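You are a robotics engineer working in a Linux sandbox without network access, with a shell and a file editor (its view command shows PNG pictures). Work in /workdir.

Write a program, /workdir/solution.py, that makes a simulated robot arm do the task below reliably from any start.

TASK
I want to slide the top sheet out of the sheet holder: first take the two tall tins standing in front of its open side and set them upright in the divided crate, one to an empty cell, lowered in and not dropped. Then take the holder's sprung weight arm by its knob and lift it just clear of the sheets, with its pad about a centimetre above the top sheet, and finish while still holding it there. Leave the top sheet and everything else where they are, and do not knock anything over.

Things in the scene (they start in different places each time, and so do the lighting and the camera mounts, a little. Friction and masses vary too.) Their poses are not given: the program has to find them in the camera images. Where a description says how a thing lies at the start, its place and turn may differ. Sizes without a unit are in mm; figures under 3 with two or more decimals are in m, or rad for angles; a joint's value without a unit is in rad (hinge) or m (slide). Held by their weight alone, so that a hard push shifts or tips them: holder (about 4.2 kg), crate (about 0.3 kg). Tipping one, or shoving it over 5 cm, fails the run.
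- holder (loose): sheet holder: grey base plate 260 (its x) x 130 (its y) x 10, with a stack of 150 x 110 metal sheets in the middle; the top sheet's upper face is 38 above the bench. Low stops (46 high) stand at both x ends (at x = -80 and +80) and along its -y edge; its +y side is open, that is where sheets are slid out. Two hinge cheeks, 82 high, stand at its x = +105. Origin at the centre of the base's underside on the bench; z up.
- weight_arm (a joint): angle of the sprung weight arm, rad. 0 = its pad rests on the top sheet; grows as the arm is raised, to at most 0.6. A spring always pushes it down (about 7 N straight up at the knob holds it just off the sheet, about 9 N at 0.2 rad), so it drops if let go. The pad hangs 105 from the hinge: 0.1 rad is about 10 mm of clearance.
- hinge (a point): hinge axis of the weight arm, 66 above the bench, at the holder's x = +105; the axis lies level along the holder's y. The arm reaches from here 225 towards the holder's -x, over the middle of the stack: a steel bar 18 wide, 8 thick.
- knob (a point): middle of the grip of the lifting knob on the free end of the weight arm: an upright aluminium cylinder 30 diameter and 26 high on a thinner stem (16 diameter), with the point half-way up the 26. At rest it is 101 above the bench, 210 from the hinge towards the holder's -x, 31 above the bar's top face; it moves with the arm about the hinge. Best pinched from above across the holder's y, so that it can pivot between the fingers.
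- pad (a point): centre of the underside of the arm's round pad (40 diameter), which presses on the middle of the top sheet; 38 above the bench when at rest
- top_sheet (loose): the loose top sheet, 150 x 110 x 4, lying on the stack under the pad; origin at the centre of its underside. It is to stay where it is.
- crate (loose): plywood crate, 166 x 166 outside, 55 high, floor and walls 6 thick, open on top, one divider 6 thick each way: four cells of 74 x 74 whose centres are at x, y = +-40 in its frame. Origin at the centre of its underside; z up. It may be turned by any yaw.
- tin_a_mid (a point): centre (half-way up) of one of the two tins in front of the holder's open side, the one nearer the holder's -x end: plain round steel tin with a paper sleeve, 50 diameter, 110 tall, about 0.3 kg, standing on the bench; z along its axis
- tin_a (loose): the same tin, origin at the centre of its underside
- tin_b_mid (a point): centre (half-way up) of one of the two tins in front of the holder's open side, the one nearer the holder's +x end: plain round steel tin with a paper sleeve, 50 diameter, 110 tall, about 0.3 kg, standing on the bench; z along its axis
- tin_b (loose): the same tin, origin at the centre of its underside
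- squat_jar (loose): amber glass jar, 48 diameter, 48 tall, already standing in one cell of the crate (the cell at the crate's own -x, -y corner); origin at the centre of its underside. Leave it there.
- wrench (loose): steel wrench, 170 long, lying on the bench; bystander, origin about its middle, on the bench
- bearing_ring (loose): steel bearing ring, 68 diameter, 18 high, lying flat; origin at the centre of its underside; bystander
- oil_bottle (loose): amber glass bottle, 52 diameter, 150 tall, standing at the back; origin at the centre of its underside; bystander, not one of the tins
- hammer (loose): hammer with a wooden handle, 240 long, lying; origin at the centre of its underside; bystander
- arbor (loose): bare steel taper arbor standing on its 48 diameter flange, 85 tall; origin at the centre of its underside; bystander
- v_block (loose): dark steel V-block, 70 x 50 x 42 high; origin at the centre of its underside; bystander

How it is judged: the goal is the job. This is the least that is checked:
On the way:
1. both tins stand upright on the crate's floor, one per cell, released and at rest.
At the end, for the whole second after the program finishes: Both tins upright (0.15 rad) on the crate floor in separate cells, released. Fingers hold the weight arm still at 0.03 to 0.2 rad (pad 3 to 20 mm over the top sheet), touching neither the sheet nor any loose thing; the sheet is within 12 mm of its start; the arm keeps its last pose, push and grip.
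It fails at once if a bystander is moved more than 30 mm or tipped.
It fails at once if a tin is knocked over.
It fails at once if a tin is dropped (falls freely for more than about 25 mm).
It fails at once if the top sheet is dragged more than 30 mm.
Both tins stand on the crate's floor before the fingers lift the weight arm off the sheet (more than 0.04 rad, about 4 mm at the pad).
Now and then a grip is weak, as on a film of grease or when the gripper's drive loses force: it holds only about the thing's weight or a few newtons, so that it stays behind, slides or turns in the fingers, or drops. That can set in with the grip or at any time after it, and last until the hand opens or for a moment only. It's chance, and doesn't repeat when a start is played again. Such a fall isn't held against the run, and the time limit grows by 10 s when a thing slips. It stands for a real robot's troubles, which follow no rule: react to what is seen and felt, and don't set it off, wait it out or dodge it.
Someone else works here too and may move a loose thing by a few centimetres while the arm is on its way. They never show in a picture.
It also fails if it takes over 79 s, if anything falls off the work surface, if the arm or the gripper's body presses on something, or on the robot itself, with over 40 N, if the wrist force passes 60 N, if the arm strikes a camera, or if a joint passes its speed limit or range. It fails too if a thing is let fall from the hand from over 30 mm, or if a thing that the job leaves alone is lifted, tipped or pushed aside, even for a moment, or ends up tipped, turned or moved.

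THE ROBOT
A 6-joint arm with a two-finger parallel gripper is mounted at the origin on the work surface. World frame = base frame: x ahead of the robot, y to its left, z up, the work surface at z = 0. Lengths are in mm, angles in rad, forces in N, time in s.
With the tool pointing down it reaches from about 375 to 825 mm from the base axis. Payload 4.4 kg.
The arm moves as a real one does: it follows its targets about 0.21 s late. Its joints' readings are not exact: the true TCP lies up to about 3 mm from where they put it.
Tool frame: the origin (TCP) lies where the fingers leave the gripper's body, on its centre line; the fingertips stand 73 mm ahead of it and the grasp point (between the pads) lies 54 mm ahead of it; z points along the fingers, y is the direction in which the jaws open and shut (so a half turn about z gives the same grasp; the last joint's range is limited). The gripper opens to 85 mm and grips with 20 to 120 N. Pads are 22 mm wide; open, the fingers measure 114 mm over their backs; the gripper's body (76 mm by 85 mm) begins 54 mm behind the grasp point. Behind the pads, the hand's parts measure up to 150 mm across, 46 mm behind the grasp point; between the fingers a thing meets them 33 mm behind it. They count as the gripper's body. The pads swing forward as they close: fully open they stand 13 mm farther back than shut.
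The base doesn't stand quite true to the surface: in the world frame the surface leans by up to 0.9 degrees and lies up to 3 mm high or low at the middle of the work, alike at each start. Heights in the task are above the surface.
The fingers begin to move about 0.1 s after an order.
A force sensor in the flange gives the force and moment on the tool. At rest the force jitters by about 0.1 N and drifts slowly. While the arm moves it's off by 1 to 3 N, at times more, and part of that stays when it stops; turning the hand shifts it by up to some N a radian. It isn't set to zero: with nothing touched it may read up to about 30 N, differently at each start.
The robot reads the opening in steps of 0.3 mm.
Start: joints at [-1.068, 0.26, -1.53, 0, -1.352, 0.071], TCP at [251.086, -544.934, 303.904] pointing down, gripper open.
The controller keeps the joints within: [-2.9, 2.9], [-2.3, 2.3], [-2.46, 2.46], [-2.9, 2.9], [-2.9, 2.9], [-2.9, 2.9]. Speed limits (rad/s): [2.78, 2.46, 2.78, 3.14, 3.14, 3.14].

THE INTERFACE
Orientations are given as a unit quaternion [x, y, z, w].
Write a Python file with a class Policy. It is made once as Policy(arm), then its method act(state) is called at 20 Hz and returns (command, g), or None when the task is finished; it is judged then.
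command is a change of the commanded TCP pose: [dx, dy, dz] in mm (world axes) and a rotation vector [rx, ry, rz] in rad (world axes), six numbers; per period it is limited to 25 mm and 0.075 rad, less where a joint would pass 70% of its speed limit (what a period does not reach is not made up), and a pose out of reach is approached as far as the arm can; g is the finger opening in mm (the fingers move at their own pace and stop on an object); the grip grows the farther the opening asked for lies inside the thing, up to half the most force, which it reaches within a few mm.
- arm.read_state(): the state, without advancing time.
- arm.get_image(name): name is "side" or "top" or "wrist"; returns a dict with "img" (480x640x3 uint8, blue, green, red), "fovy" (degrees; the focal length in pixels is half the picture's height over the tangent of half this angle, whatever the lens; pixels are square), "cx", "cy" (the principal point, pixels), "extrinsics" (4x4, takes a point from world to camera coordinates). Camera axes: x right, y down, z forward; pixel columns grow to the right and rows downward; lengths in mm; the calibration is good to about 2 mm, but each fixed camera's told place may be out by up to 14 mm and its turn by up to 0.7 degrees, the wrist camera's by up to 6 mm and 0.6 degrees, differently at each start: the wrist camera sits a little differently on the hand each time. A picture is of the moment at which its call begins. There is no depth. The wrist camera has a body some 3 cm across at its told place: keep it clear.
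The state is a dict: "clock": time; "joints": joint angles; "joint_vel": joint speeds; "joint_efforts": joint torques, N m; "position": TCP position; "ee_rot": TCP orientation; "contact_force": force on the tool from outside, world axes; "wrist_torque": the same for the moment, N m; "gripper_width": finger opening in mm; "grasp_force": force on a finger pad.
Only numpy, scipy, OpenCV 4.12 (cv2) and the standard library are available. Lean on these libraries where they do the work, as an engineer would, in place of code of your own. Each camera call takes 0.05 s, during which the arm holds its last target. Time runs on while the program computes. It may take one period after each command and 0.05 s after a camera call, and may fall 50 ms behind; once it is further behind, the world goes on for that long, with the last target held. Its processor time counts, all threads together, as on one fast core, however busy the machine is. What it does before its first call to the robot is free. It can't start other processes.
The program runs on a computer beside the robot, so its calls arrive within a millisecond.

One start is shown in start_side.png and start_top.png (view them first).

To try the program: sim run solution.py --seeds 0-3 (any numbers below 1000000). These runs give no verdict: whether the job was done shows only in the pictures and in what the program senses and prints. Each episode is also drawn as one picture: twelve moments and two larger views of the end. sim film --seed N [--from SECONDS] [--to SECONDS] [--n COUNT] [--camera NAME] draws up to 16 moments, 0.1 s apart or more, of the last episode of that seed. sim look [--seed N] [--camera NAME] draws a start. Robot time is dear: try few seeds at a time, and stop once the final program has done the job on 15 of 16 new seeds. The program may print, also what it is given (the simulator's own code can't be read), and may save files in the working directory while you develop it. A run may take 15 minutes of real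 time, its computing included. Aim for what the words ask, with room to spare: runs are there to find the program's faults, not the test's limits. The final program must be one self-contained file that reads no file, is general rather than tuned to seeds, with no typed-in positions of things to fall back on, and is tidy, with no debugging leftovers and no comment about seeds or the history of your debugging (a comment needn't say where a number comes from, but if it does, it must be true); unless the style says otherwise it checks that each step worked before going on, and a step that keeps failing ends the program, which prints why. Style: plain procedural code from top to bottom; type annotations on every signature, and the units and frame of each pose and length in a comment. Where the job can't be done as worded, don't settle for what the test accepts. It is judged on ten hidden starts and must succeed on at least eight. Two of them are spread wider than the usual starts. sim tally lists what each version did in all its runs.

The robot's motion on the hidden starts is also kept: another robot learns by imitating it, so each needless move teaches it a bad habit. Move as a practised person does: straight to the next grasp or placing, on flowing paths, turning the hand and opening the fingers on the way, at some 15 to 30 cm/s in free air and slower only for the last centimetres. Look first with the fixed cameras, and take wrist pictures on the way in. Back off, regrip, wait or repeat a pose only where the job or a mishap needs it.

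View /workdir/start_side.png

View /workdir/start_top.png

```bash
cd /workdir; ls -la; sim --help; nproc; python3 -c "import scipy,cv2,numpy;print(scipy.__version__,cv2.__version__,numpy.__version__)"; python3 -V; python3 -c "import matplotlib"
```

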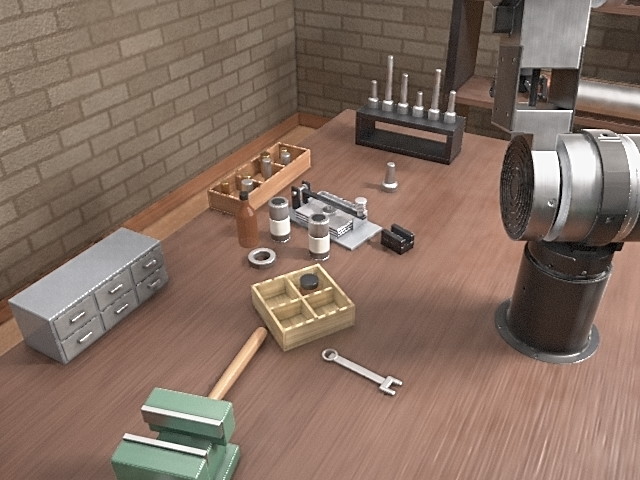

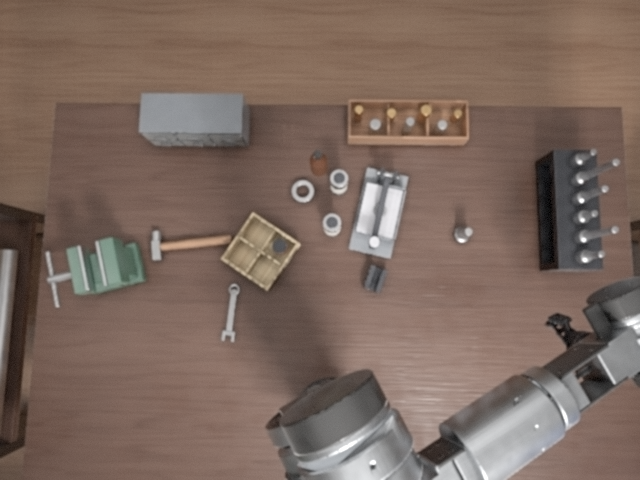

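```text
total 852
drwxr-xr-x  3 agent agent   4096 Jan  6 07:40 .
drwxr-xr-x 23 root  root    4096 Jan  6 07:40 ..
drwxr-xr-x  2 agent agent   4096 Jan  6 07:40 pics
-rw-r--r--  1 agent agent 480912 Jan  1  1970 start_side.png
-rw-r--r--  1 agent agent 373690 Jan  1  1970 start_top.png
usage: sim [-h] {run,look,film,tally} ...

positional arguments:
  {run,look,film,tally}

options:
  -h, --help            show this help message and exit
4
1.16.1 4.12.0 2.3.5
Python 3.13.15
Traceback (most recent call last):
  File "<string>", line 1, in <module>
    import matplotlib
ModuleNotFoundError: No module named 'matplotlib'
```

```bash
cd /workdir; for c in run look film tally; do sim $c --help; done; ls pics; sim tally
```

```text
usage: sim run [-h] [--seeds SEEDS] [--film] program

positional arguments:
  program

options:
  -h, --help     show this help message and exit
  --seeds SEEDS
  --film
usage: sim look [-h] [--seed SEED] [--camera CAMERA]

options:
  -h, --help       show this help message and exit
  --seed SEED
  --camera CAMERA
usage: sim film [-h] [--seed SEED] [--from START] [--to STOP] [--n N]
                [--camera CAMERA]

options:
  -h, --help       show this help message and exit
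  --seed SEED
  --from START
  --to STOP
  --n N
  --camera CAMERA
usage: sim tally [-h] [program]

positional arguments:
  program

options:
  -h, --help  show this help message and exit
no runs yet
```

```bash
cd /workdir; mkdir -p dev data; cat > dev/cap.py <<'E'
import numpy as np, pickle, time, os
class Policy:
    def __init__(s, arm):
        s.arm=arm
    def act(s, st):
        d={n:s.arm.get_image(n) for n in ("top","side","wrist")}
        d['state']=st
        k=len([f for f in os.listdir('/workdir/data') if f.startswith('cap')])
        tag="%d"%int(abs(d['top']['extrinsics'][0][3])*1e4)
        pickle.dump(d,open('/workdir/data/cap_%s.pkl'%tag,'wb'))
        np.set_printoptions(precision=4,suppress=True)
        print('TAG',tag,st)
        for n in ("top","side","wrist"):
            print(n,{k:v for k,v in d[n].items() if k!='img'})
        return None
E
time sim run dev/cap.py --seeds 0-1; ls data pics
```

```text
seed 0: ran (1.45 s)
  peaks (forces smoothed over 0.04 s; joint_speed as a share of its limit): {'wrist_N': 0.06, 'joint_speed': 0.0}
  printed:
    TAG 4956 {'clock': 0.0, 'joints': array([-1.0678,  0.2605, -1.5304,  0.0001, -1.3517,  0.0712]), 'joint_vel': array([ 0.0002, -0.0002,  0.    , -0.0008, -0.0017,  0.0001]), 'joint_efforts': array([  0.657 , -56.1403,  36.0709,  -1.2673,   0.0195,   0.0029]), 'position': array([ 250.9816, -544.7323,  303.3522]), 'ee_rot': array([ 0.8422, -0.5392, -0.0004, -0.0003]), 'contact_force': array([  4.0215,   7.3043, -12.2075]), 'wrist_torque': array([ 0.231 , -0.0203,  0.0647]), 'grasp_force': 0.0, 'gripper_width': 85.44900000000001}
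    top {'fovy': 55.80625272656027, 'cx': 324.2967630757535, 'cy': 237.22387715836297, 'extrinsics': array([[   0.0054,   -1.    ,    0.0019,   -0.4957],
           [  -0.9954,   -0.0055,   -0.0961,  518.3804],
           [   0.0961,   -0.0014,   -0.9954, 1357.6025],
           [   0.    ,    0.    ,    0.    ,    1.    ]])}
    side {'fovy': 45.80562199504597, 'cx': 328.7960542442742, 'cy': 236.74965517687596, 'extrinsics': array([[  -0.875 ,   -0.484 ,    0.0115,  446.5391],
           [  -0.2829,    0.4919,   -0.8234,  202.28  ],
           [   0.3929,   -0.7238,   -0.5673, 1235.2216],
           [   0.    ,    0.    ,    0.    ,    1.    ]])}
    wrist {'fovy': 64.69497045265265, 'cx': 317.31350044443707, 'cy': 236.6659397538498, 'extrinsics': array([[ -0.9082,  -0.4186,   0.0006,  -6.669 ],
           [ -0.4026,   0.8739,   0.2726, 543.113 ],
           [ -0.1146,   0.2473,  -0.9621, 541.3905],
           [  0.    ,   0.    ,   0.    ,   1.    ]])}
seed 1: ran (1.45 s)
  peaks (forces smoothed over 0.04 s; joint_speed as a share of its limit): {'wrist_N': 0.06, 'joint_speed': 0.0}
  printed:
    TAG 42967 {'clock': 0.0, 'joints': array([-1.0678,  0.2605, -1.5304,  0.0001, -1.3517,  0.0713]), 'joint_vel': array([-0.0002,  0.0001,  0.0001, -0.0006, -0.0006,  0.0007]), 'joint_efforts': array([  0.6586, -56.1497,  36.0745,  -1.2662,   0.0275,   0.0067]), 'position': array([ 250.983 , -544.7165,  303.3186]), 'ee_rot': array([ 0.8422, -0.5392, -0.0005, -0.0003]), 'contact_force': array([ 0.9703, -7.2665, -3.1561]), 'wrist_torque': array([0.022 , 0.0074, 0.0007]), 'grasp_force': 0.0, 'gripper_width': 85.44900000000001}
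    top {'fovy': 55.80625272656027, 'cx': 324.2967630757535, 'cy': 237.22387715836297, 'extrinsics': array([[   0.0148,   -0.9997,    0.0194,   -4.2968],
           [  -0.9948,   -0.0167,   -0.1001,  511.0311],
           [   0.1004,   -0.0178,   -0.9948, 1332.4403],
           [   0.    ,    0.    ,    0.    ,    1.    ]])}
    side {'fovy': 45.80562199504597, 'cx': 328.7960542442742, 'cy': 236.74965517687596, 'extrinsics': array([[  -0.8864,   -0.4626,    0.0139,  435.6917],
           [  -0.2695,    0.4914,   -0.8282,  210.5902],
           [   0.3763,   -0.7379,   -0.5603, 1232.1412],
           [   0.    ,    0.    ,    0.    ,    1.    ]])}
    wrist {'fovy': 64.69497045265265, 'cx': 317.31350044443707, 'cy': 236.6659397538498, 'extrinsics': array([[ -0.9082,  -0.4186,   0.0006,  -6.6667],
           [ -0.4026,   0.8739,   0.2726, 543.1136],
           [ -0.1146,   0.2473,  -0.9621, 541.3892],
           [  0.    ,   0.    ,   0.    ,   1.    ]])}
2 run
data:
cap_42967.pkl
cap_4956.pkl

pics:

real	0m3.663s
user	0m0.034s
sys	0m0.000s
```

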